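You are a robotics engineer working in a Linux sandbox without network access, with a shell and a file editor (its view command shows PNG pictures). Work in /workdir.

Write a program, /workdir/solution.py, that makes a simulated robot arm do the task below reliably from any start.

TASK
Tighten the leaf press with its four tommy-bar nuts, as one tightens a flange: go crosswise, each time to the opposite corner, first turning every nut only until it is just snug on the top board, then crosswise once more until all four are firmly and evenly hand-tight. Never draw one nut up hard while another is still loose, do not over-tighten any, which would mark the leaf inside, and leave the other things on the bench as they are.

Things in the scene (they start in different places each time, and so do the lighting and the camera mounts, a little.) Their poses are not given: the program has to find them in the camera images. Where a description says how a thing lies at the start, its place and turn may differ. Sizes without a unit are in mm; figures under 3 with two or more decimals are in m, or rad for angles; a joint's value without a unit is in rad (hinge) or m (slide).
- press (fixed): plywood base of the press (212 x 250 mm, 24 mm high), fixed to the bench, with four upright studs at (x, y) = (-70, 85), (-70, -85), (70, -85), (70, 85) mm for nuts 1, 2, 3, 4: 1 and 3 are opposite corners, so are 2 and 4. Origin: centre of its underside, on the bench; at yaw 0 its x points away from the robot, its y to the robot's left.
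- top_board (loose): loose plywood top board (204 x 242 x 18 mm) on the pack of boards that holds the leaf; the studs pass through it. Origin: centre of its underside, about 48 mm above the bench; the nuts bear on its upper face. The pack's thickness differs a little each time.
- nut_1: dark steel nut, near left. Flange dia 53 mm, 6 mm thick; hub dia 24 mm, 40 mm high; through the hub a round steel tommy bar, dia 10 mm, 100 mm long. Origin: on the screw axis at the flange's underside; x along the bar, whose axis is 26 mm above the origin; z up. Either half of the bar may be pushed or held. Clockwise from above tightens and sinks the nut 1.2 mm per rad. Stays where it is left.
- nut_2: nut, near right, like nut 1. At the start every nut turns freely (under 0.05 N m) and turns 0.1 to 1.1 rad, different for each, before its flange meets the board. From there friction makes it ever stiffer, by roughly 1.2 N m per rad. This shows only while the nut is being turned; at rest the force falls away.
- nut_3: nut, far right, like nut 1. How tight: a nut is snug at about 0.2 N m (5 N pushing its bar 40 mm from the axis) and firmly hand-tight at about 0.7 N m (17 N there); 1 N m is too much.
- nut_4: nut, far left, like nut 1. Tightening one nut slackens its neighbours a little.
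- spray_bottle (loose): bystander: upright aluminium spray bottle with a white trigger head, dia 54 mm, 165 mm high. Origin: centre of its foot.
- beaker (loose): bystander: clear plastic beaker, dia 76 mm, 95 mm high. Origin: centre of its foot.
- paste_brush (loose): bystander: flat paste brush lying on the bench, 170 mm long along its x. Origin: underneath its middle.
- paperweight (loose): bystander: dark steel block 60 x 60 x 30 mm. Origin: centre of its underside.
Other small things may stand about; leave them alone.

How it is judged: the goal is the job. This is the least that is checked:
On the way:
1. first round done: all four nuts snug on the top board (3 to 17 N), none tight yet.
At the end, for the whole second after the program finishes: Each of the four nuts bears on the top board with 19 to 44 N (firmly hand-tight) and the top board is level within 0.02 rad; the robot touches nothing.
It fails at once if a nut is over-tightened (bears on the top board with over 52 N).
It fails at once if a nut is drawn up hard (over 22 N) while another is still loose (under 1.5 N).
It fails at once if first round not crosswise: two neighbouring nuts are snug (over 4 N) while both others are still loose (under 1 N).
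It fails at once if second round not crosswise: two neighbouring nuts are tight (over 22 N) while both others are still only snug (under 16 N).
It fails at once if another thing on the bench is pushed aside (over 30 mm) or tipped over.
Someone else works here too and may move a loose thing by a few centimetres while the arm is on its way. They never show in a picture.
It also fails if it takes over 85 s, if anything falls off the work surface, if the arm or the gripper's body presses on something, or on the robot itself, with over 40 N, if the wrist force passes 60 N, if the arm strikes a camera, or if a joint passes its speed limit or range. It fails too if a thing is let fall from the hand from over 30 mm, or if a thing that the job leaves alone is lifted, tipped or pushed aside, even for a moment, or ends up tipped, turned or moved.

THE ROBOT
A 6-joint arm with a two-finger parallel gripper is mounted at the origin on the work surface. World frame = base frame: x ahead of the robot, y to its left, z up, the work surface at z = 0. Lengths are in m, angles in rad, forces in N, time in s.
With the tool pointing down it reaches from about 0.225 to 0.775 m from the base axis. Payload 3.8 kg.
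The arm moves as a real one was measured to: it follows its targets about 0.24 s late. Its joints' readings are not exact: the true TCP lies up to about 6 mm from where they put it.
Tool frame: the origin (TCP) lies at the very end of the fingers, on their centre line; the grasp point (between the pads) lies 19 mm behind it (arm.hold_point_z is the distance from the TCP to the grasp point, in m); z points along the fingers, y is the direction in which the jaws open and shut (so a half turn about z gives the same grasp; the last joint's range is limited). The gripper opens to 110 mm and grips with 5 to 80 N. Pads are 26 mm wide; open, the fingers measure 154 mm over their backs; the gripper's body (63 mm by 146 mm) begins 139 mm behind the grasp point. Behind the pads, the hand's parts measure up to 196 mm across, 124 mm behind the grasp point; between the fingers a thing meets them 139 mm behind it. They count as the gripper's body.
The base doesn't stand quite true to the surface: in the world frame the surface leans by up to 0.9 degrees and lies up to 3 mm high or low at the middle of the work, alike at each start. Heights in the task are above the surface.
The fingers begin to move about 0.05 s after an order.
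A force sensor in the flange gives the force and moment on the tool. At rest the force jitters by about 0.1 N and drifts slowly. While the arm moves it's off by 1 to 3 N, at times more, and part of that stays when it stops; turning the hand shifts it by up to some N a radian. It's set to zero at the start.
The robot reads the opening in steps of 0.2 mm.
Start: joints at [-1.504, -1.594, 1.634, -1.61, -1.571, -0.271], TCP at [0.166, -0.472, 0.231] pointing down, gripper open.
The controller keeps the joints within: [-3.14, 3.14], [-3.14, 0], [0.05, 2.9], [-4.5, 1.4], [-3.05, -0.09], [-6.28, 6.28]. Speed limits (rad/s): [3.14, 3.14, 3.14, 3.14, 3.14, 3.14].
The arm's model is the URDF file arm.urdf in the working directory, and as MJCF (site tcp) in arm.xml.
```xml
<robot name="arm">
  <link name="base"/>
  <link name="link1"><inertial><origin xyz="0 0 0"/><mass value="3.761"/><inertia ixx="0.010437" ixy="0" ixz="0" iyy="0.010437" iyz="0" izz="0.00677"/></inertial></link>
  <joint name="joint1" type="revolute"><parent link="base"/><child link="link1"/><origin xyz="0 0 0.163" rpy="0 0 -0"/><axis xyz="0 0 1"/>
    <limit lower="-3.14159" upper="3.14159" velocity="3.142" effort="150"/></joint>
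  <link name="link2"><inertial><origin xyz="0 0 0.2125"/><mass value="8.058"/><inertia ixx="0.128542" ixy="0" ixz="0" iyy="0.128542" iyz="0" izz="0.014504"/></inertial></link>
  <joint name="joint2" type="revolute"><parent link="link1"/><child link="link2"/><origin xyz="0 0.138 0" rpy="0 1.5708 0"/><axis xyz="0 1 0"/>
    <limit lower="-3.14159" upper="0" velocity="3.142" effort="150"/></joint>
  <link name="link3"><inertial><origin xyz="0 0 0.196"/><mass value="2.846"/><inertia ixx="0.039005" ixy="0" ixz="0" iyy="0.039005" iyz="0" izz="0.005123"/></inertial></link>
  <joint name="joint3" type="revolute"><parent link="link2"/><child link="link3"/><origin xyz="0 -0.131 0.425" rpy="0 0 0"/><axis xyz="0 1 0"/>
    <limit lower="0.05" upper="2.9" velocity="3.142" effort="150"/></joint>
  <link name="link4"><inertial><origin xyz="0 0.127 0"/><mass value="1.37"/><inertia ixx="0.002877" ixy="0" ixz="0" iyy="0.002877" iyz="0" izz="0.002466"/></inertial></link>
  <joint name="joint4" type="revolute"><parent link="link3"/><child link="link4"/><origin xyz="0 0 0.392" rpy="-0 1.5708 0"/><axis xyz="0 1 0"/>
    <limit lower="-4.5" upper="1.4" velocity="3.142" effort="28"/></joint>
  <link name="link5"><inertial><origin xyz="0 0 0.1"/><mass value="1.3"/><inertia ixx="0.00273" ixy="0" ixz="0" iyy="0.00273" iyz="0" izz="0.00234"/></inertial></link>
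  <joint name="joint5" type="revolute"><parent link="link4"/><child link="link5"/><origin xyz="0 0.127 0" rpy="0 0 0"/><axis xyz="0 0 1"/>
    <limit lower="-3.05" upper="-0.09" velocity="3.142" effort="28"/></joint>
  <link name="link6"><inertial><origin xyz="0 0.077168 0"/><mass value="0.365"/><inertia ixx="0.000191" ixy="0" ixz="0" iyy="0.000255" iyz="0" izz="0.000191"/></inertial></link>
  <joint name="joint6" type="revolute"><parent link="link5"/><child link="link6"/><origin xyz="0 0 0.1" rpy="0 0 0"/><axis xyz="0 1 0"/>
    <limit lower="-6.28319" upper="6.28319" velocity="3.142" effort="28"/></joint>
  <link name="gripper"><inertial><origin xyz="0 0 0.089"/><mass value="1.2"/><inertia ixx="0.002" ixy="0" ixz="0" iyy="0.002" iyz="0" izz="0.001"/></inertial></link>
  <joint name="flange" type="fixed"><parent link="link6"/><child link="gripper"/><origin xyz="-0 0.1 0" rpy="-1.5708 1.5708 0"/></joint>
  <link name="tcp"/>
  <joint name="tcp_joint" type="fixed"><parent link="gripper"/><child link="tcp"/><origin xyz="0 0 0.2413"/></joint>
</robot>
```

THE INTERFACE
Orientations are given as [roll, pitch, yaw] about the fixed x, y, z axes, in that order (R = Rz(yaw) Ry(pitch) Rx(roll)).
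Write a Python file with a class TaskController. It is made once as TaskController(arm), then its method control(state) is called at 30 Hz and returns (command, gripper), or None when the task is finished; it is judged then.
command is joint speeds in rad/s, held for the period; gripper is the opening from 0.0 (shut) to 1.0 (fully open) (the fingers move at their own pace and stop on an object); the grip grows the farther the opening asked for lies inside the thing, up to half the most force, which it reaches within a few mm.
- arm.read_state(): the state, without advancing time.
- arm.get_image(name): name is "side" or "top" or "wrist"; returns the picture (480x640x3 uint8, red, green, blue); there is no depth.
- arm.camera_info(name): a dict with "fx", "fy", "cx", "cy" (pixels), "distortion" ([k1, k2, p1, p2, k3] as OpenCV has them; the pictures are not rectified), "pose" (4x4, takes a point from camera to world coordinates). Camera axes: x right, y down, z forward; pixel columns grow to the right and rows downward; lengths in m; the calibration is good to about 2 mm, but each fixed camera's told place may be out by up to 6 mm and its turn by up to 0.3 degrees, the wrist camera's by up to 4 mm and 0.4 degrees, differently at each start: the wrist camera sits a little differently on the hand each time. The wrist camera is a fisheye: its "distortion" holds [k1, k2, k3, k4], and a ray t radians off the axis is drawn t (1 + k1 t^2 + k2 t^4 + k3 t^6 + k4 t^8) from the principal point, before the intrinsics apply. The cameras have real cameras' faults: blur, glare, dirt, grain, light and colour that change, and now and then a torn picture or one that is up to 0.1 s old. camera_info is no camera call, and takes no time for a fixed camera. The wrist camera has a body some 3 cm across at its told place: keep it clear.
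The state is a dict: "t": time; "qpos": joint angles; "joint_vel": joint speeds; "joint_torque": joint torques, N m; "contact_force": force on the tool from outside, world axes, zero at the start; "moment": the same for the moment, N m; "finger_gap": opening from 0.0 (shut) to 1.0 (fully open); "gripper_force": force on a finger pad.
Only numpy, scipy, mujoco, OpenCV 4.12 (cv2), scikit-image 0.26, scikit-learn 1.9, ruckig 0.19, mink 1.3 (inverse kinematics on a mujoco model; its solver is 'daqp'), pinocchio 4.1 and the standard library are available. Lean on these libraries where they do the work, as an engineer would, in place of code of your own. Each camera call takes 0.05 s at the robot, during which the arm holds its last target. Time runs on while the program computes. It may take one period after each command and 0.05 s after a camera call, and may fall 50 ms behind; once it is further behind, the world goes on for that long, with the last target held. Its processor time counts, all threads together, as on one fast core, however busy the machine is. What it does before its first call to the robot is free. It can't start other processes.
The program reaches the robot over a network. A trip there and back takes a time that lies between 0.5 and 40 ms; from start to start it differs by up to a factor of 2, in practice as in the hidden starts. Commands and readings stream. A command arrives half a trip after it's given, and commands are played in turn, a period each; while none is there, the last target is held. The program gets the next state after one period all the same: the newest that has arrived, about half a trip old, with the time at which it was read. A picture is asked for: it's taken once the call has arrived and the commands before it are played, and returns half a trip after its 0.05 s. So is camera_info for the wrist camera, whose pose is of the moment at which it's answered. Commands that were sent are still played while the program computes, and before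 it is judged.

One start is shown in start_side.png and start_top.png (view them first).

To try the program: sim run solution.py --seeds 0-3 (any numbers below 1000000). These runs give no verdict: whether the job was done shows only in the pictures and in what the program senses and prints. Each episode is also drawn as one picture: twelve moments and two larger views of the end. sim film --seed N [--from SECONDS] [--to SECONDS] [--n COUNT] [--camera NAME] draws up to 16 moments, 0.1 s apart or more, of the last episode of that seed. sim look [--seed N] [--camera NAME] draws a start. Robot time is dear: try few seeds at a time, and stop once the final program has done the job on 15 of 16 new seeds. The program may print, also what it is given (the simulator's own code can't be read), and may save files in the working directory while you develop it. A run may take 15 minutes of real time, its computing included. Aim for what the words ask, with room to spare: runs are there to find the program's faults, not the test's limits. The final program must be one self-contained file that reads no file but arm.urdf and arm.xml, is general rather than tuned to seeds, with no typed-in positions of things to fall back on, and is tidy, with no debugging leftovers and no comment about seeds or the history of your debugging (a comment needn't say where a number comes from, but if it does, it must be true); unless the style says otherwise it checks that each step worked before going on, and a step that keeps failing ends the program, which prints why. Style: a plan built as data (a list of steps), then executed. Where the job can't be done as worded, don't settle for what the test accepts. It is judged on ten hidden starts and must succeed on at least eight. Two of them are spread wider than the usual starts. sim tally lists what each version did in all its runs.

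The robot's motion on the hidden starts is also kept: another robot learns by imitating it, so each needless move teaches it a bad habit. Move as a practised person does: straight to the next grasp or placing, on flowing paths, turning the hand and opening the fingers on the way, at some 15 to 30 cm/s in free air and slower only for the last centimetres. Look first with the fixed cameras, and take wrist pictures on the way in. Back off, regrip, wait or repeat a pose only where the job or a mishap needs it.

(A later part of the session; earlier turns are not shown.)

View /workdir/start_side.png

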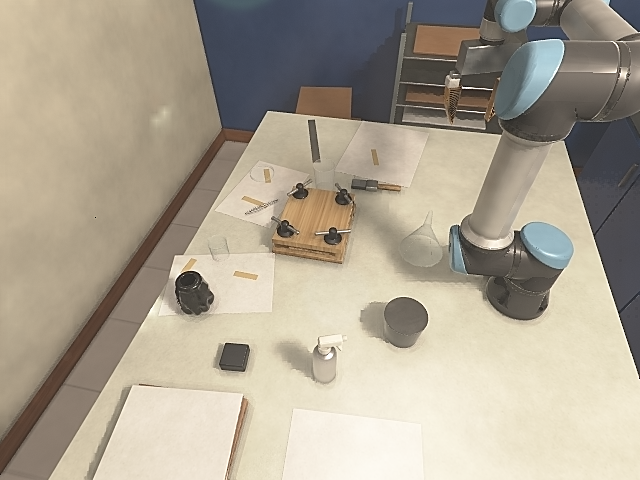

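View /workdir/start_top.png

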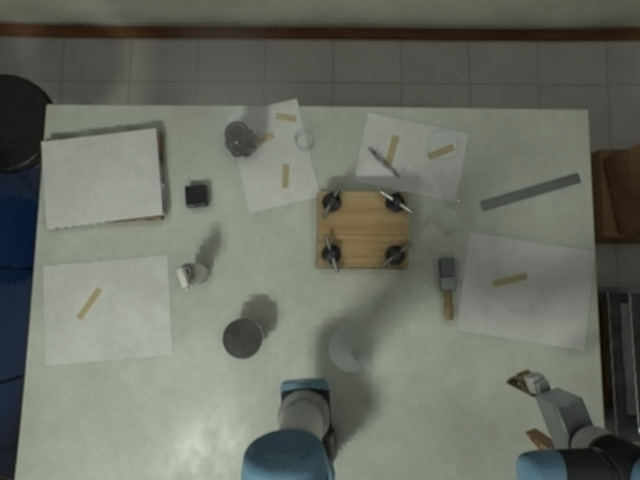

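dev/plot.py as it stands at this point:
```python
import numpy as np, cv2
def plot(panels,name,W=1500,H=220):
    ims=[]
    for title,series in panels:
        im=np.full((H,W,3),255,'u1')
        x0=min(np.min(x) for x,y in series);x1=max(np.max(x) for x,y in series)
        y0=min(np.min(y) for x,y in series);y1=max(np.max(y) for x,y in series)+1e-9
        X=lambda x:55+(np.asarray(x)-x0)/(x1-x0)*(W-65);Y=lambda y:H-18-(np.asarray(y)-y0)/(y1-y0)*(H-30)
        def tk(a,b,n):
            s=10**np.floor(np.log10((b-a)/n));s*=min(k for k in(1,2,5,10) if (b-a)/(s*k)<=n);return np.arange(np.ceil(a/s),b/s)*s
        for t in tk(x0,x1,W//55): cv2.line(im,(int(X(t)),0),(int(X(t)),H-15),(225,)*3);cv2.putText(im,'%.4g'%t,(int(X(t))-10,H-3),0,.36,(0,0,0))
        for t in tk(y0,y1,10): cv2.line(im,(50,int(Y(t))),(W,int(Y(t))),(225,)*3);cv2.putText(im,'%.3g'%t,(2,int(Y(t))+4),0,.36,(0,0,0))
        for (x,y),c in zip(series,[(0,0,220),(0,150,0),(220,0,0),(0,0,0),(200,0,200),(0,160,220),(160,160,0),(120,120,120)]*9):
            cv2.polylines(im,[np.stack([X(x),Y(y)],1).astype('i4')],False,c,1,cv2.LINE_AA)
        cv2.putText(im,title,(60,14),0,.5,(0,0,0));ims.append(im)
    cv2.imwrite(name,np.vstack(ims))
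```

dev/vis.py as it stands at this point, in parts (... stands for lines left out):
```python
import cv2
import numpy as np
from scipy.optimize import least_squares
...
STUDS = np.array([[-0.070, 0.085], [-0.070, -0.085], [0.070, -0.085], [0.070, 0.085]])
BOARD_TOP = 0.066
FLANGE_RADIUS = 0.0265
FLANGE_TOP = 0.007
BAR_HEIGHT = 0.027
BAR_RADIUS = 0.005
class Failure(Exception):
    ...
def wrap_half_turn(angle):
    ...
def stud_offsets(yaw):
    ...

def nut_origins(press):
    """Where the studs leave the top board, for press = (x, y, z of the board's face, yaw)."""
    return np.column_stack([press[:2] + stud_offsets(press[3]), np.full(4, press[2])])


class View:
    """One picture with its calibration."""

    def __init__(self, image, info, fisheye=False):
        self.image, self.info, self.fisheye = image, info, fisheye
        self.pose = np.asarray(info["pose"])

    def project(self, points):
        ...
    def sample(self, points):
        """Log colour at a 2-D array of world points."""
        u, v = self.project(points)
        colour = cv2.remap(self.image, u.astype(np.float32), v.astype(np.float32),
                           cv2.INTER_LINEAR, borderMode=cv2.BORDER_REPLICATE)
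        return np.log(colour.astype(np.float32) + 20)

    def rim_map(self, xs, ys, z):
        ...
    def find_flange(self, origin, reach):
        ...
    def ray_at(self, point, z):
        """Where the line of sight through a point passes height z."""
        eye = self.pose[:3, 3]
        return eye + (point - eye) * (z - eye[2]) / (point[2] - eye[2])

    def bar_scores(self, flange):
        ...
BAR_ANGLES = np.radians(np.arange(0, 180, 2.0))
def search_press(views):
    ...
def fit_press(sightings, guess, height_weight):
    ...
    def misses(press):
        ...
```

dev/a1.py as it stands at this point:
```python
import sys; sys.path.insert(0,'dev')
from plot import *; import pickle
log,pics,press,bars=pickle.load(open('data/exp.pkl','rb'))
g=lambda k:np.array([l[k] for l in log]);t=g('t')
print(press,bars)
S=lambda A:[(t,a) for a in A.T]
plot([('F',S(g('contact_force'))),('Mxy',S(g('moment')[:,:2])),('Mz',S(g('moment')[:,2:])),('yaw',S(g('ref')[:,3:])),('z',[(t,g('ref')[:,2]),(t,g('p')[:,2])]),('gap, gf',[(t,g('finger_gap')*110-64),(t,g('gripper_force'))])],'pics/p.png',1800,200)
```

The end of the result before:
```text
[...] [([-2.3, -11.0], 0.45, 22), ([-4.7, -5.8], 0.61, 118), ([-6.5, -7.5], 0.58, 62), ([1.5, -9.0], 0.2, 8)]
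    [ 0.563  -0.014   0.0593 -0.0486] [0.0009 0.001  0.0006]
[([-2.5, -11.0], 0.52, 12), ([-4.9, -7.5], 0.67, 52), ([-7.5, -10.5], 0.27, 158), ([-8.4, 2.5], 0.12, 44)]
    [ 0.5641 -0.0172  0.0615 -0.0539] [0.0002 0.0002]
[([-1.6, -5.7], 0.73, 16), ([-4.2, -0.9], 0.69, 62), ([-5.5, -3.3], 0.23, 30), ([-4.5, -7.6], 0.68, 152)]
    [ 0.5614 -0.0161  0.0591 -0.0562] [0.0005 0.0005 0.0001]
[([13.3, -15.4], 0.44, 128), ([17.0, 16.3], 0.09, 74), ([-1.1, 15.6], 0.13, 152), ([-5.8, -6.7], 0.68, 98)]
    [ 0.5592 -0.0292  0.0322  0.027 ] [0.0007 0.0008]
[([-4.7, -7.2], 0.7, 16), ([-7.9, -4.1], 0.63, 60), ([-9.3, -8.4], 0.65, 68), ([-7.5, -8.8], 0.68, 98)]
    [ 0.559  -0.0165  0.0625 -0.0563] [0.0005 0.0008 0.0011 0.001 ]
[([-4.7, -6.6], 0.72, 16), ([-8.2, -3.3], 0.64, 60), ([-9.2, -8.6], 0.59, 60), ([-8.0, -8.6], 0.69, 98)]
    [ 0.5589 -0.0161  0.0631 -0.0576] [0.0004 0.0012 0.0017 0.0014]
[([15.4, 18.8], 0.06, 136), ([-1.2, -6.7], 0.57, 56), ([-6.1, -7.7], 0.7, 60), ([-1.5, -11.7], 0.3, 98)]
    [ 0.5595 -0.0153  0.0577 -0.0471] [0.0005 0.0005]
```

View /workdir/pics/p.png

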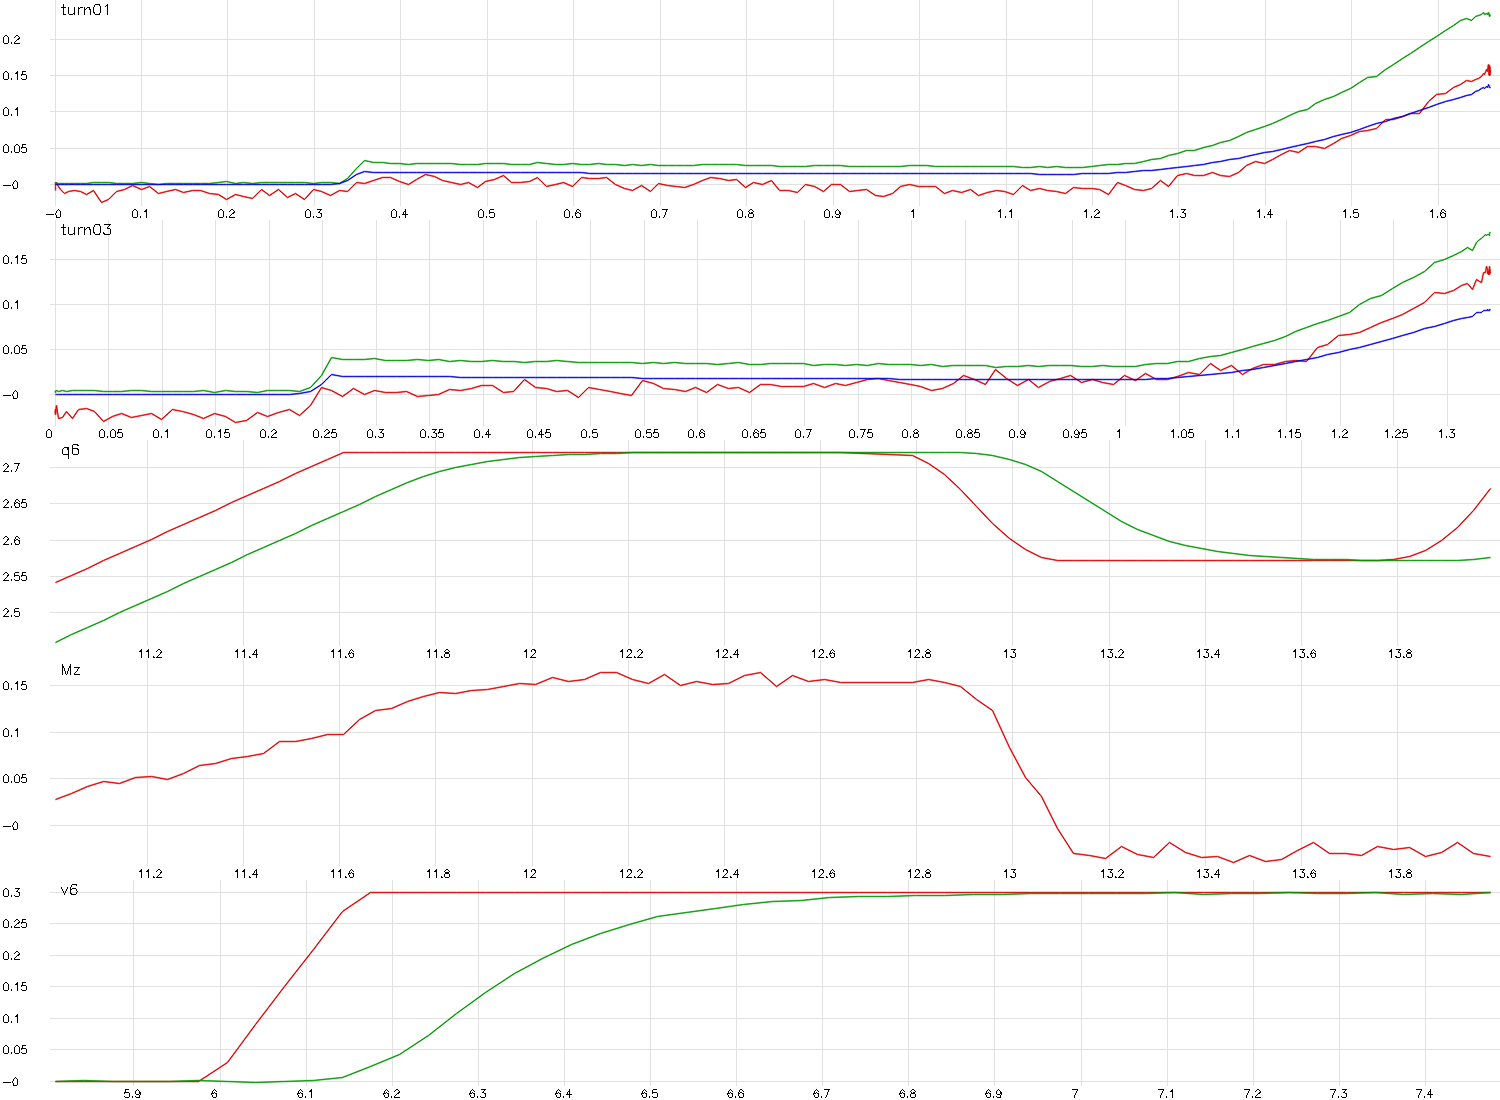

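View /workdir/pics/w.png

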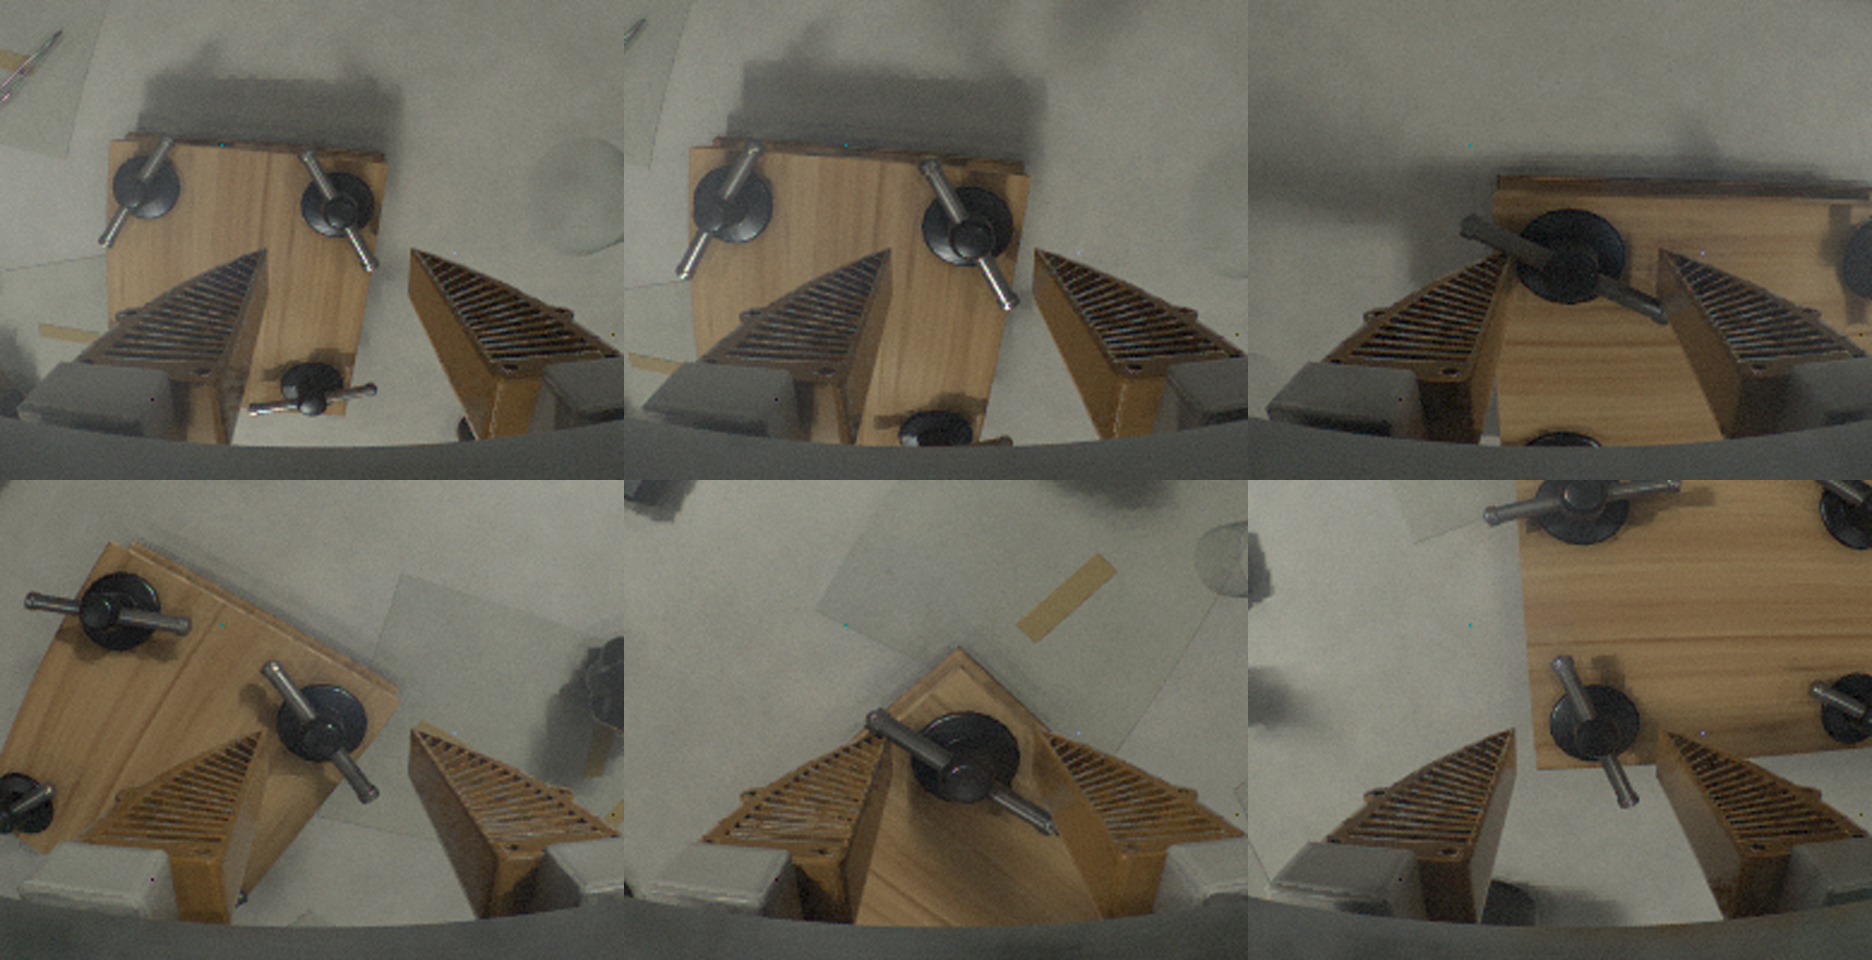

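```bash
cd /workdir; cat > solution.py <<'E'
"""Tighten the four tommy-bar nuts of a leaf press crosswise, in two rounds.

The fixed cameras find the press and the bars; the wrist camera refines this on the way in.
The part-open fingers straddle a hub and the wrist turns, so that each finger pushes one half
of the bar. The hand yields to any sideways force, which leaves a pure couple: the moment about
the tool axis is then the torque on the nut.

A hand pose is (x, y, z, yaw): the TCP, pointing down, and the direction in which the jaws open.
A press pose is (x, y, z, yaw): the centre of the top board's upper face, and the press's turn.
"""
from collections import deque, namedtuple

import cv2
import mujoco
import numpy as np
from scipy.optimize import least_squares

cv2.setNumThreads(1)

DT = 1 / 30

# The press. Heights on a nut are above the top board.
STUDS = np.array([[-0.070, 0.085], [-0.070, -0.085], [0.070, -0.085], [0.070, 0.085]])
BOARD_TOP = 0.066
FLANGE_RADIUS = 0.0265
FLANGE_TOP = 0.007
BAR_HEIGHT = 0.027

# Seeing.
BAR_ANGLES = np.radians(np.arange(0, 180, 2.0))
MIN_RIM_SCORE = 0.42
MIN_BAR_DISTINCTNESS = 1.6

# The hand. Heights are those of the fingertips above the top board.
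FULL_GAP = 0.110
JAW_GAP = 0.068
WORK_HEIGHT = 0.014
TRAVEL_HEIGHT = 0.070
LOOK_HEIGHT = 0.145
SENSOR_TO_BAR = 0.228
ENTRY_ANGLE = 0.92          # jaw axis ahead of the bar, counter-clockwise, on going down
BACK_OFF = 0.30             # turn back from the bar before lifting
WRIST_RANGE = 6.0
TRAVEL_SPEED = 0.29
SWING_SPEED = 1.8
LAG = 0.27                  # from a command to its showing in the readings

# Turning. Torques in N m; the first diagonal of a round gets a little more, as the second slackens it.
SNUG = (0.24, 0.22)
TIGHT = (0.72, 0.68)
TORQUE_TOLERANCE = 0.05
TORQUE_PER_RAD = 1.0
MAX_TURN = 2.4
TURN_SPEED = (0.12, 0.60)
CENTRING_GAIN = 0.0004      # m/s of sideways yielding per N
MAX_CENTRING = 0.010
BLOCKED_FORCE = 10.0
MAX_FORCE = 40.0
ATTEMPTS = 3

Step = namedtuple("Step", "action nut torque", defaults=(None, None))


class Failure(Exception):
    """The job cannot go on."""


class Mishap(Exception):
    """A step went wrong in a way that another attempt may put right."""


def wrap_half_turn(angle):
    return (angle + np.pi / 2) % np.pi - np.pi / 2


def stud_offsets(yaw):
    c, s = np.cos(yaw), np.sin(yaw)
    return STUDS @ np.array([[c, s], [-s, c]])


def nut_origins(press):
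    return np.column_stack([press[:2] + stud_offsets(press[3]), np.full(4, press[2])])


# ---------------------------------------------------------------------------------- seeing

class View:
    """One picture with its calibration."""

    def __init__(self, image, info, fisheye=False):
        self.image, self.info, self.fisheye = image, info, fisheye
        self.pose = np.asarray(info["pose"])

    def project(self, points):
        p = (points - self.pose[:3, 3]) @ self.pose[:3, :3]
        k = self.info["distortion"]
        off_axis = np.maximum(np.hypot(p[..., 0], p[..., 1]), 1e-9)
        if self.fisheye:
            t = np.arctan2(off_axis, p[..., 2])
            radius = t * np.polyval([k[3], k[2], k[1], k[0], 1], t * t)
        else:
            t = off_axis / np.maximum(p[..., 2], 1e-3)
            radius = t * np.polyval([k[4], k[1], k[0], 1], t * t)
        scale = radius / off_axis
        return (self.info["cx"] + self.info["fx"] * scale * p[..., 0],
                self.info["cy"] + self.info["fy"] * scale * p[..., 1])

    def sample(self, points):
        """Log colour at a 2-D array of world points."""
        u, v = self.project(points)
        colour = cv2.remap(self.image, u.astype(np.float32), v.astype(np.float32),
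                           cv2.INTER_LINEAR, borderMode=cv2.BORDER_REPLICATE)
        return np.log(colour.astype(np.float32) + 20)

    def ray_at(self, point, z):
        """Where the line of sight through a point passes height z."""
        eye = self.pose[:3, 3]
        return eye + (point - eye) * (z - eye[2]) / (point[2] - eye[2])

    def rim_map(self, xs, ys, z):
        """How well each grid point at height z fits as the centre of a dark flange (-1 to 1)."""
        step = xs[1] - xs[0]
        grid = np.stack(np.broadcast_arrays(xs[:, None], ys[None, :], z), axis=-1)
        red = cv2.GaussianBlur(self.sample(grid)[..., 0], (0, 0), 0.0015 / step)
        gx, gy = np.gradient(red, np.float32(step))
        norm = np.hypot(gx, gy) + 25
        n = int(FLANGE_RADIUS / step) + 4
        dx, dy = np.mgrid[-n:n + 1, -n:n + 1] * step
        r = np.hypot(dx, dy) + 1e-9
        ring = np.exp(-0.5 * ((r - FLANGE_RADIUS) / step) ** 2)
        ring /= ring.sum()
        return sum(cv2.filter2D(g / norm, -1, (ring * d / r).astype(np.float32))
                   for g, d in ((gx, dx), (gy, dy)))

    def find_flange(self, origin, reach):
        """Centre of the flange's top within reach of a nut's expected origin, or None."""
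        step = 0.0015
        n, inner = int((reach + FLANGE_RADIUS) / step) + 5, int(reach / step)
        ticks = np.arange(-n, n + 1) * step
        z = origin[2] + FLANGE_TOP
        score = self.rim_map(origin[0] + ticks, origin[1] + ticks, z)
        window = score[n - inner:n + inner + 1, n - inner:n + inner + 1]
        i, j = np.add(np.unravel_index(window.argmax(), window.shape), n - inner)
        if score[i, j] < MIN_RIM_SCORE:
            return None
        weight = np.maximum(score[i - 2:i + 3, j - 2:j + 3] - 0.8 * score[i, j], 0)
        return np.array([origin[0] + np.average(ticks[i - 2:i + 3], weights=weight.sum(1)),
                         origin[1] + np.average(ticks[j - 2:j + 3], weights=weight.sum(0)), z])

    def bar_scores(self, flange):
        """For each of BAR_ANGLES, how much a strip through the hub differs from both its sides."""
        along = np.r_[-0.047:-0.0165:0.002, 0.017:0.0475:0.002][None, :, None]
        across = np.linspace(-0.009, 0.009, 13)[None, None, :]
        c, s = np.cos(BAR_ANGLES)[:, None, None], np.sin(BAR_ANGLES)[:, None, None]
        points = flange + np.stack(np.broadcast_arrays(
            along * c - across * s, along * s + across * c, BAR_HEIGHT - FLANGE_TOP), axis=-1)
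        colour = self.sample(points.reshape(len(BAR_ANGLES), -1, 3))
        quarters = colour.reshape(len(BAR_ANGLES), 4, -1, across.size, 3).mean(axis=2)
        contrast = [np.linalg.norm(quarters[:, :, 4:9] - side.mean(2, keepdims=True), axis=-1).mean(-1)
                    for side in (quarters[:, :, :2], quarters[:, :, -2:])]
        return np.sqrt(np.minimum(*contrast)).mean(axis=1)


def search_press(views):
    """Coarse press pose: the best fit of four flanges anywhere in front of the robot."""
    step, pad = 0.003, 40
    xs, ys = np.arange(0.10, 0.92, step), np.arange(-0.60, 0.60, step)
    rims = sum(cv2.dilate(view.rim_map(xs, ys, BOARD_TOP + FLANGE_TOP), np.ones((3, 3)))
               for view in views)
    rows, cols = len(xs) - 2 * pad, len(ys) - 2 * pad
    best, press = -np.inf, None
    for yaw in np.radians(np.arange(-90, 90, 2.0)):
        shifts = pad + np.rint(stud_offsets(yaw) / step).astype(int)
        total = sum(rims[i:i + rows, j:j + cols] for i, j in shifts)
        i, j = np.unravel_index(total.argmax(), total.shape)
        if total[i, j] > best:
            best, press = total[i, j], np.array([xs[i + pad], ys[j + pad], BOARD_TOP, yaw])
    return press


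def fit_press(sightings, guess, height_weight):
    """Press pose that best explains sightings = [(view, nut, flange)], and by how much each misses."""
    def misses(press):
        nuts = nut_origins(press)
        return np.array([view.ray_at(flange, press[2] + FLANGE_TOP)[:2] - nuts[nut, :2]
                         for view, nut, flange in sightings])

    def residuals(press):
        return np.r_[misses(press).ravel(), (press - guess)[2:] * [height_weight, 0.03]]

    fit = least_squares(residuals, guess, loss="soft_l1", f_scale=0.002,
                        x_scale=[1, 1, 1, 10], max_nfev=12)
    return fit.x, np.linalg.norm(misses(fit.x), axis=1)


def bar_direction(scores):
    """The best-scoring direction, and whether it stands out clearly from all others."""
    scores = scores - np.median(scores)
    angle = BAR_ANGLES[scores.argmax()]
    rival = scores[np.abs(wrap_half_turn(BAR_ANGLES - angle)) > 0.35].max()
    return angle, scores.max() > MIN_BAR_DISTINCTNESS * rival


def hidden_by_hand(origin, tcp, eye):
    """Whether the fingers or the gripper's body hide much of a nut from the wrist camera at eye."""
    turn = np.linspace(0, 2 * np.pi, 16, endpoint=False)
    ring = origin + 0.03 * np.column_stack([np.cos(turn), np.sin(turn), np.zeros(16)])
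    rays = (ring - tcp[:3, 3]) @ tcp[:3, :3] - eye
    behind_body = rays[:, 0] > 0.82 * rays[:, 2]
    z = np.linspace(-0.14, 0, 29)[:, None]
    x, y = (eye[k] + rays[:, k] * (z - eye[2]) / rays[:, 2] for k in (0, 1))
    outside_jaws = np.abs(y) - JAW_GAP / 2
    behind_finger = (np.abs(x) < 0.014) & (outside_jaws > 0) & (outside_jaws < 0.004 - 0.28 * z)
    return np.mean(behind_body | behind_finger.any(axis=0)) > 0.3


# ---------------------------------------------------------------------------------- moving

class Motion:
    """The hand's target pose as a sum of overlapping smooth strokes, turned into joint speeds."""

    def __init__(self):
        self.model = mujoco.MjModel.from_xml_path("arm.xml")
        self.data = mujoco.MjData(self.model)
        self.joints = self.pose = None
        self.strokes = []
        self.clock = 0.0

    def start_at(self, joints):
        self.joints = np.array(joints)
        self.pose = self.hand_pose(joints)

    def tcp_frame(self, joints):
        self.data.qpos[:] = joints
        mujoco.mj_kinematics(self.model, self.data)
        site = self.data.site("tcp")
        frame = np.eye(4)
        frame[:3, :3], frame[:3, 3] = site.xmat.reshape(3, 3), site.xpos
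        return frame

    def hand_pose(self, joints):
        frame = self.tcp_frame(joints)
        return np.r_[frame[:3, 3], np.arctan2(frame[1, 1], frame[0, 1])]

    def add_stroke(self, change, duration, delay=0.0):
        self.strokes.append((np.array(change, float), self.clock + delay, duration))

    def _left(self):
        """What the strokes have yet to add to the pose."""
        return sum((change * (1 + np.cos(np.pi * np.clip((self.clock - start) / duration, 0, 1))) / 2
                    for change, start, duration in self.strokes), np.zeros(4))

    def goal(self):
        return self.pose + self._left()

    def time_left(self):
        return max((start + duration - self.clock for _, start, duration in self.strokes), default=0.0)

    def advance(self, velocity=0.0):
        """Joint speeds for the next period, with a velocity of the hand on top of the strokes."""
        goal = self.goal()
        self.clock += DT
        self.pose = goal - self._left() + np.multiply(velocity, DT)
        self.strokes = [s for s in self.strokes if s[1] + s[2] > self.clock]
        c, s = np.cos(self.pose[3]), np.sin(self.pose[3])
        axes = np.array([[-s, c, 0], [c, s, 0], [0, 0, -1]])
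        joints, jacobian = self.joints.copy(), np.zeros((6, 6))
        for _ in range(3):
            frame = self.tcp_frame(joints)
            mujoco.mj_comPos(self.model, self.data)
            mujoco.mj_jacSite(self.model, self.data, jacobian[:3], jacobian[3:], self.model.site("tcp").id)
            error = np.r_[self.pose[:3] - frame[:3, 3], np.cross(frame[:3, :3].T, axes).sum(0) / 2]
            joints += np.linalg.solve(jacobian, error)
        speeds = (joints - self.joints) / DT
        speeds *= 2.8 / max(2.8, np.abs(speeds).max())
        self.joints = self.joints + speeds * DT
        return speeds


# ---------------------------------------------------------------------------------- the job

class TaskController:
    def __init__(self, arm):
        self.arm = arm
        self.motion = Motion()
        self.state = None
        self.history = deque(maxlen=30)
        self.wrist_info = self.wrist_mount = None
        self.press = self.bar_scores = None
        self.press_confirmed = False
        self.last_grip = {}     # nut: hand pose at which to go down on it again
        self.lifting = 0.0      # motion clock at which the fingers will have cleared the last bar
        self.job = self.run()

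    def control(self, state):
        self.state = state
        self.history.append(state)
        speeds = next(self.job, None)
        return None if speeds is None else (speeds, JAW_GAP / FULL_GAP)

    def run(self):
        self.motion.start_at(self.state["qpos"])
        try:
            self.survey()
            for step in self.make_plan():
                yield from step.action(step)
        except Failure as why:
            print("Stopped:", why)
            yield from self.follow()

    def make_plan(self):
        """The nearest nut, its opposite, then the other diagonal; the same again; hand away."""
        nuts = nut_origins(self.press)
        first = int(np.linalg.norm(nuts - self.motion.pose[:3], axis=1).argmin())
        second = (first + 2) % 4
        third = min((first + 1) % 4, (first + 3) % 4, key=lambda n: np.linalg.norm(nuts[n] - nuts[second]))
        diagonals = [(first, second), (third, (third + 2) % 4)]
        return [Step(self.tighten, nut, torque)
                for torques in (SNUG, TIGHT)
                for diagonal, torque in zip(diagonals, torques)
                for nut in diagonal] + [Step(self.withdraw)]

    # -- steps

    def survey(self):
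        """Find the press and its bars with the fixed cameras."""
        self.wrist_info = self.arm.camera_info("wrist")
        self.wrist_mount = np.linalg.inv(self.motion.tcp_frame(self.state["qpos"])) @ self.wrist_info["pose"]
        for _ in range(ATTEMPTS):
            views = [View(self.arm.get_image(name), self.arm.camera_info(name)) for name in ("top", "side")]
            guess = search_press(views)
            sightings = [(view, nut, flange) for view in views
                         for nut, origin in enumerate(nut_origins(guess))
                         if (flange := view.find_flange(origin, 0.015)) is not None]
            if len(sightings) < 4:
                continue
            self.press, misses = fit_press(sightings, guess, height_weight=4.0)
            if np.sum(misses < 0.010) >= 4:
                self.bar_scores = np.zeros((4, len(BAR_ANGLES)))
                for view, nut, flange in sightings:
                    self.bar_scores[nut] += view.bar_scores(flange)
                return
        raise Failure("the fixed cameras do not show the press's four nuts")

    def tighten(self, step):
        for _ in range(ATTEMPTS):
            try:
                yield from self.straddle(step.nut)
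                yield from self.turn(step.nut, step.torque)
            except Mishap as mishap:
                why = f"nut {step.nut + 1}: {mishap}"
                print(why)
                self.last_grip.pop(step.nut, None)
                self.bar_scores[step.nut] = 0
            else:
                return
        raise Failure(why)

    def withdraw(self, step):
        """Let the last lift run out and make sure that the hand is clear of the nuts."""
        yield from self.follow()
        for _ in range(round(1.0 / DT)):
            if self.motion.hand_pose(self.state["qpos"])[2] > self.press[2] + TRAVEL_HEIGHT - 0.005:
                print("All four nuts are hand-tight.")
                return
            yield self.motion.advance()
        raise Failure("the hand did not come clear of the press")

    # -- going to a nut

    def follow(self, until_left=0.0):
        while self.motion.time_left() > until_left:
            yield self.motion.advance()

    def entry_pose(self, nut):
        """The hand pose astride a nut's hub, a little behind its bar."""
        if nut in self.last_grip:
            return self.last_grip[nut].copy()
        origin = nut_origins(self.press)[nut]
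        return np.r_[origin + [0, 0, WORK_HEIGHT], bar_direction(self.bar_scores[nut])[0] + ENTRY_ANGLE]

    def change_to(self, pose):
        """From the present goal to a pose, by a short swing that leaves the wrist room to tighten."""
        change = pose - self.motion.goal()
        wrist = self.motion.joints[5] - (self.motion.goal()[3] - self.motion.pose[3])
        base_turn = np.arctan2(pose[1], pose[0]) - np.arctan2(self.motion.pose[1], self.motion.pose[0])
        swings = wrap_half_turn(change[3]) + np.pi * np.array([-1, 0, 1])
        ends = wrist + base_turn - swings
        allowed = (ends > -WRIST_RANGE) & (ends + MAX_TURN < WRIST_RANGE)
        change[3] = swings[np.where(allowed, np.abs(swings) + 0.08 * ends * np.abs(ends), np.inf).argmin()]
        return change

    def travel(self, pose, delay=0.0):
        """Start a level stroke to above a pose; returns the time until its end."""
        change = self.change_to(pose) * [1, 1, 0, 1]
        duration = np.pi / 2 * max(np.linalg.norm(change[:2]) / TRAVEL_SPEED, abs(change[3]) / SWING_SPEED, 0.3)
        self.motion.add_stroke(change, duration, delay)
        return delay + duration

    def rise_to(self, height, duration, delay=0.0):
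        self.motion.add_stroke([0, 0, self.press[2] + height - self.motion.goal()[2], 0], duration, delay)

    def straddle(self, nut):
        """Arc over to a nut and down astride its hub, looking on the way in unless it is well known."""
        known = nut in self.last_grip or (self.press_confirmed and bar_direction(self.bar_scores[nut])[1])
        arrival = self.travel(self.entry_pose(nut), delay=max(0.0, self.lifting - self.motion.clock))
        if known:
            drop = self.entry_pose(nut)[2] - self.motion.goal()[2]
            self.motion.add_stroke([0, 0, drop, 0], 0.75, arrival - 0.25)
        else:
            self.rise_to(LOOK_HEIGHT, arrival)
            yield from self.follow(until_left=0.15)
            self.rise_to(TRAVEL_HEIGHT, 1.2)
            yield from self.follow(until_left=0.85)
            yield from self.look(nut)
            change = self.entry_pose(nut) - self.motion.goal()
            change[3] = wrap_half_turn(change[3])
            correction = max(0.5, np.pi / 2 * abs(change[3]) / SWING_SPEED)
            self.motion.add_stroke(change * [1, 1, 0, 1], correction)
            self.motion.add_stroke(change * [0, 0, 1, 0], 0.9, correction - 0.5)
        yield from self.follow(until_left=0.45)
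        free = np.mean([s["contact_force"] for s in self.history], axis=0)
        while self.motion.time_left() > 0:
            yield self.motion.advance()
            if self.state["contact_force"][2] - free[2] > BLOCKED_FORCE:
                yield from self.recoil("the fingers met something on the way down")

    def look(self, nut):
        """Refine the press and the bars from wrist pictures, a little work in each period."""
        fits = []
        for _ in range(2 * ATTEMPTS):
            asked = self.state["t"]
            image = self.arm.get_image("wrist")
            while self.state["t"] < asked + 0.06:
                yield self.motion.advance()
            tcp = self.motion.tcp_frame(self.joints_at(asked + 0.04))
            view = View(image, dict(self.wrist_info, pose=tcp @ self.wrist_mount), fisheye=True)
            sightings = [(view, n, flange) for n, origin in enumerate(nut_origins(self.press))
                         if not hidden_by_hand(origin, tcp, self.wrist_mount[:3, 3])
                         and (flange := view.find_flange(origin, 0.024)) is not None]
            if not sightings:
                continue
            press, misses = fit_press(sightings, self.press, height_weight=0.1)
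            if misses.max() > 0.004:
                continue
            yield self.motion.advance()
            for _, n, flange in sightings:
                self.bar_scores[n] += view.bar_scores(view.ray_at(flange, press[2] + FLANGE_TOP))
            agreeing = [other for other in fits if np.linalg.norm((other - press)[:3]) < 0.005]
            fits.append(press)
            if agreeing and bar_direction(self.bar_scores[nut])[1]:
                self.press = np.mean(agreeing + [press], axis=0)
                self.press_confirmed = True
                return
        raise Mishap("the wrist camera does not show it clearly")

    def joints_at(self, t):
        times = [s["t"] for s in self.history]
        return np.array([np.interp(t, times, joint) for joint in np.array([s["qpos"] for s in self.history]).T])

    # -- turning a nut

    def turn(self, nut, target):
        """Turn clockwise, slower as the torque nears the target, then let go."""
        start = self.motion.pose.copy()
        zero = np.mean([s["moment"] for s in list(self.history)[-8:]], axis=0)
        free = np.mean([s["contact_force"] for s in list(self.history)[-8:]], axis=0)
        moment, speed, coasting = np.zeros(3), 0.0, 0.0
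        while True:
            moment += 0.5 * (self.state["moment"] - zero - moment)
            torque = moment[2]
            force = self.state["contact_force"] - free
            if force[2] > BLOCKED_FORCE + 10 * torque or np.linalg.norm(force) > MAX_FORCE:
                yield from self.recoil("the fingers jammed")
            if start[3] - self.motion.pose[3] > MAX_TURN:
                self.let_go()
                raise Mishap("it did not get stiff")

            # The arm has yet to turn through its lead: count the torque that this will add.
            lead = self.motion.joints[5] - self.state["qpos"][5]
            if torque + 0.7 * TORQUE_PER_RAD * lead >= target or coasting:
                speed, coasting = 0.0, coasting + DT
                if coasting > 0.15:
                    if torque > target - TORQUE_TOLERANCE:
                        break
                    coasting = 0.0
            else:
                wanted = np.clip((target - torque) / TORQUE_PER_RAD / LAG, *TURN_SPEED)
                speed = min(wanted, speed + 3.0 * DT)

            sideways = np.array([-moment[1], moment[0]]) / SENSOR_TO_BAR
            may_yield = np.linalg.norm(self.motion.pose[:2] - start[:2]) < MAX_CENTRING
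            yield self.motion.advance(np.r_[CENTRING_GAIN * sideways * may_yield, 0, -speed])
        self.last_grip[nut] = self.motion.pose + [0, 0, 0, BACK_OFF]
        self.let_go()
        if torque > target + 3 * TORQUE_TOLERANCE:
            raise Failure(f"nut {nut + 1} reached {torque:.2f} N m, where {target:.2f} was meant")
        print(f"nut {nut + 1}: {torque:.2f} N m")

    def let_go(self):
        """Start turning back off the bar and lifting; the next stroke may overlap with this."""
        self.motion.add_stroke([0, 0, 0, BACK_OFF], 0.4)
        self.rise_to(TRAVEL_HEIGHT, 0.55, delay=0.2)
        self.lifting = self.motion.clock + 0.5

    def recoil(self, why):
        """Take the target back from whatever the fingers ran into, lift, and report the mishap."""
        self.motion.strokes.clear()
        here = self.motion.hand_pose(self.state["qpos"])
        change = here + [0, 0, 0.010, 0] - self.motion.pose
        change[3] = wrap_half_turn(change[3])
        self.motion.add_stroke(change, 2 * DT)
        self.rise_to(TRAVEL_HEIGHT, 0.5)
        yield from self.follow()
        raise Mishap(why)
E
cat > dev/wrap.py <<'E'

import pickle as _p, time as _t, os as _o
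_Base=TaskController
_fit=fit_press; _F=[]
def fit_press(s,g,height_weight):
    r=_fit(s,g,height_weight); _F.append((r,[(n,f) for _,n,f in s],s[0][0].image,s[0][0].info)); return r
class TaskController(_Base):
    def __init__(s,arm):
        s.log=[];s.tag='';s.n=0;s.name='data/run_%d_%d.pkl'%(_t.time(),int(_t.time()*1e6)%100000);super().__init__(arm);print(s.name)
    def turn(s,nut,target):
        s.tag='turn%d_%d'%(s.n,nut);s.n+=1
        try: yield from super().turn(nut,target)
        finally: s.tag='';s.save()
    def make_plan(s):
        p=super().make_plan();s.b0=s.bar_scores.copy()
        if PROBE: p=p[:-1]+[x._replace(torque=PROBE) for x in p[:4]]+p[-1:]
        return p
    def save(s): _p.dump(dict(log=s.log,fits=_F,press=s.press,b0=s.b0,b=s.bar_scores),open(s.name,'wb'))
    def control(s,st):
        t=_t.process_time();r=super().control(st)
        s.log.append(dict(st,ref=s.motion.pose.copy(),qref=s.motion.joints.copy(),p=s.motion.hand_pose(st['qpos']),tag=s.tag,cpu=_t.process_time()-t))
        if r is None: s.save()
        return r
E
cat > dev/a3.py <<'E'
import sys; sys.path.insert(0,'dev');sys.path.insert(0,'.')
from plot import *; import pickle
from solution import *
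np.set_printoptions(precision=4,suppress=True,linewidth=170)
P=[]
for f in sys.argv[1:]:
    d=pickle.load(open(f,'rb'));log=d['log']
    g=lambda k:np.array([l[k] for l in log]);t=g('t');tag=g('tag');q=g('qpos');M=g('moment');p=g('p')
    print(f,'cpu',np.sort(g('cpu'))[-4:],'q6',q[:,5].min(),q[:,5].max())
    for r,s,_,_ in d['fits']: print('  ',r[0],[n for n,_ in s],r[1]*1000)
    print('  ',[(int(np.degrees(bar_direction(a)[0])),int(np.degrees(bar_direction(b)[0])),bool(bar_direction(a)[1])) for a,b in zip(d['b0'],d['b'])])
    S=[];L=[];x=0
    for n in dict.fromkeys(tag):
        if not n: continue
        k=np.where(tag==n)[0];z=M[k[0]-8:k[0]].mean(0);k=np.r_[k,k[-1]+np.arange(1,8)];k=k[k<len(t)]
        a=q[k,5]-q[k[0],5]
        S.append((a+x,M[k,2]-z[2]));L.append((a+x,np.hypot(*(M[k,:2]-z[:2]).T)/.228));x+=a.max()+.05
        print('  ',n,'peak %.3f turn %.2f T %.1f'%(S[-1][1].max(),a.max(),t[k[-1]]-t[k[0]]),'shift',(g('ref')[k[-8]]-g('ref')[k[0]])[:2]*1000)
    P+=[('Mz '+f,S),('Flat',L)]
    if len(sys.argv)==2:
        P+=[('F',[(t,a) for a in g('contact_force').T]),('speed,z',[(t,np.linalg.norm(np.gradient(p[:,:3],t,axis=0),axis=1)),(t,p[:,2])]),('v6',[(t,g('joint_vel')[:,5])])]
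plot(P,'pics/p.png',1900,260 if len(P)<6 else 200)
E
mk(){ (cat solution.py; echo "PROBE=$1"; cat dev/wrap.py) > dev/logged.py; }; mk 0.78; sim run dev/logged.py --seeds 2; python dev/a3.py $(ls -t data/run* | head -1)
```

View /workdir/pics/p.png

```text
seed 2: ran (59.07 s, 0.22 s of it while the program computed)
  peaks (forces smoothed over 0.04 s; joint_speed as a share of its limit): {'wrist_N': 8.47, 'joint_speed': 0.56}
  printed:
    data/run_1799215713_63822.pkl
    nut 2: 0.21 N m
    nut 4: 0.23 N m
    nut 1: 0.17 N m
    nut 3: 0.19 N m
    nut 2: 0.71 N m
    nut 4: 0.68 N m
    nut 1: 0.65 N m
    nut 3: 0.66 N m
    nut 2: 0.83 N m
    nut 4: 0.79 N m
    nut 1: 0.73 N m
    nut 3: 0.91 N m
    All four nuts are hand-tight.
seed 2 drawn, picture: /workdir/pics/film_13_2.png
1 run
data/run_1799215713_63822.pkl cpu [0.114  0.1391 0.1539 0.3712] q6 -2.1215640000000002 3.997764
   [ 0.5663 -0.0086  0.0656 -0.0362] [0, 1, 2, 3, 0, 1, 2, 3] [2.5409 3.9801 4.3114 3.0537 5.8553 5.4573 2.7327 2.9254]
   [ 0.5635 -0.0142  0.0569 -0.0516] [0, 1, 2] [0.6366 0.8652 0.5258]
   [ 0.5634 -0.0145  0.0574 -0.054 ] [0, 1, 2] [0.4355 0.53   0.2973]
   [(20, 14, True), (126, 122, True), (62, 62, True), (152, 152, True)]
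   turn0_1 peak 0.249 turn 1.65 T 3.2 shift [-0.4635 -0.5288]
   turn1_3 peak 0.238 turn 1.60 T 3.4 shift [-2.0807 -1.5136]
   turn2_0 peak 0.201 turn 1.53 T 3.1 shift [-0.0374 -1.3524]
   turn3_2 peak 0.220 turn 1.66 T 3.3 shift [-0.2209 -0.085 ]
   turn4_1 peak 0.755 turn 0.71 T 1.7 shift [ 0.7592 -0.4262]
   turn5_3 peak 1.942 turn 1.27 T 3.6 shift [-2.2343  0.1494]
   turn6_0 peak 0.680 turn 0.75 T 1.7 shift [-1.7889 -1.9346]
   turn7_2 peak 0.716 turn 0.71 T 1.7 shift [0.236  0.2178]
   turn8_1 peak 2.183 turn 1.12 T 3.4 shift [ 1.2855 -1.8003]
   turn9_3 peak 1.567 turn 0.51 T 1.6 shift [-0.6487  0.7889]
   turn10_0 peak 1.301 turn 0.54 T 1.6 shift [-0.9646 -0.4889]
   turn11_2 peak 0.943 turn 0.42 T 1.2 shift [ 0.0425 -0.0666]
```

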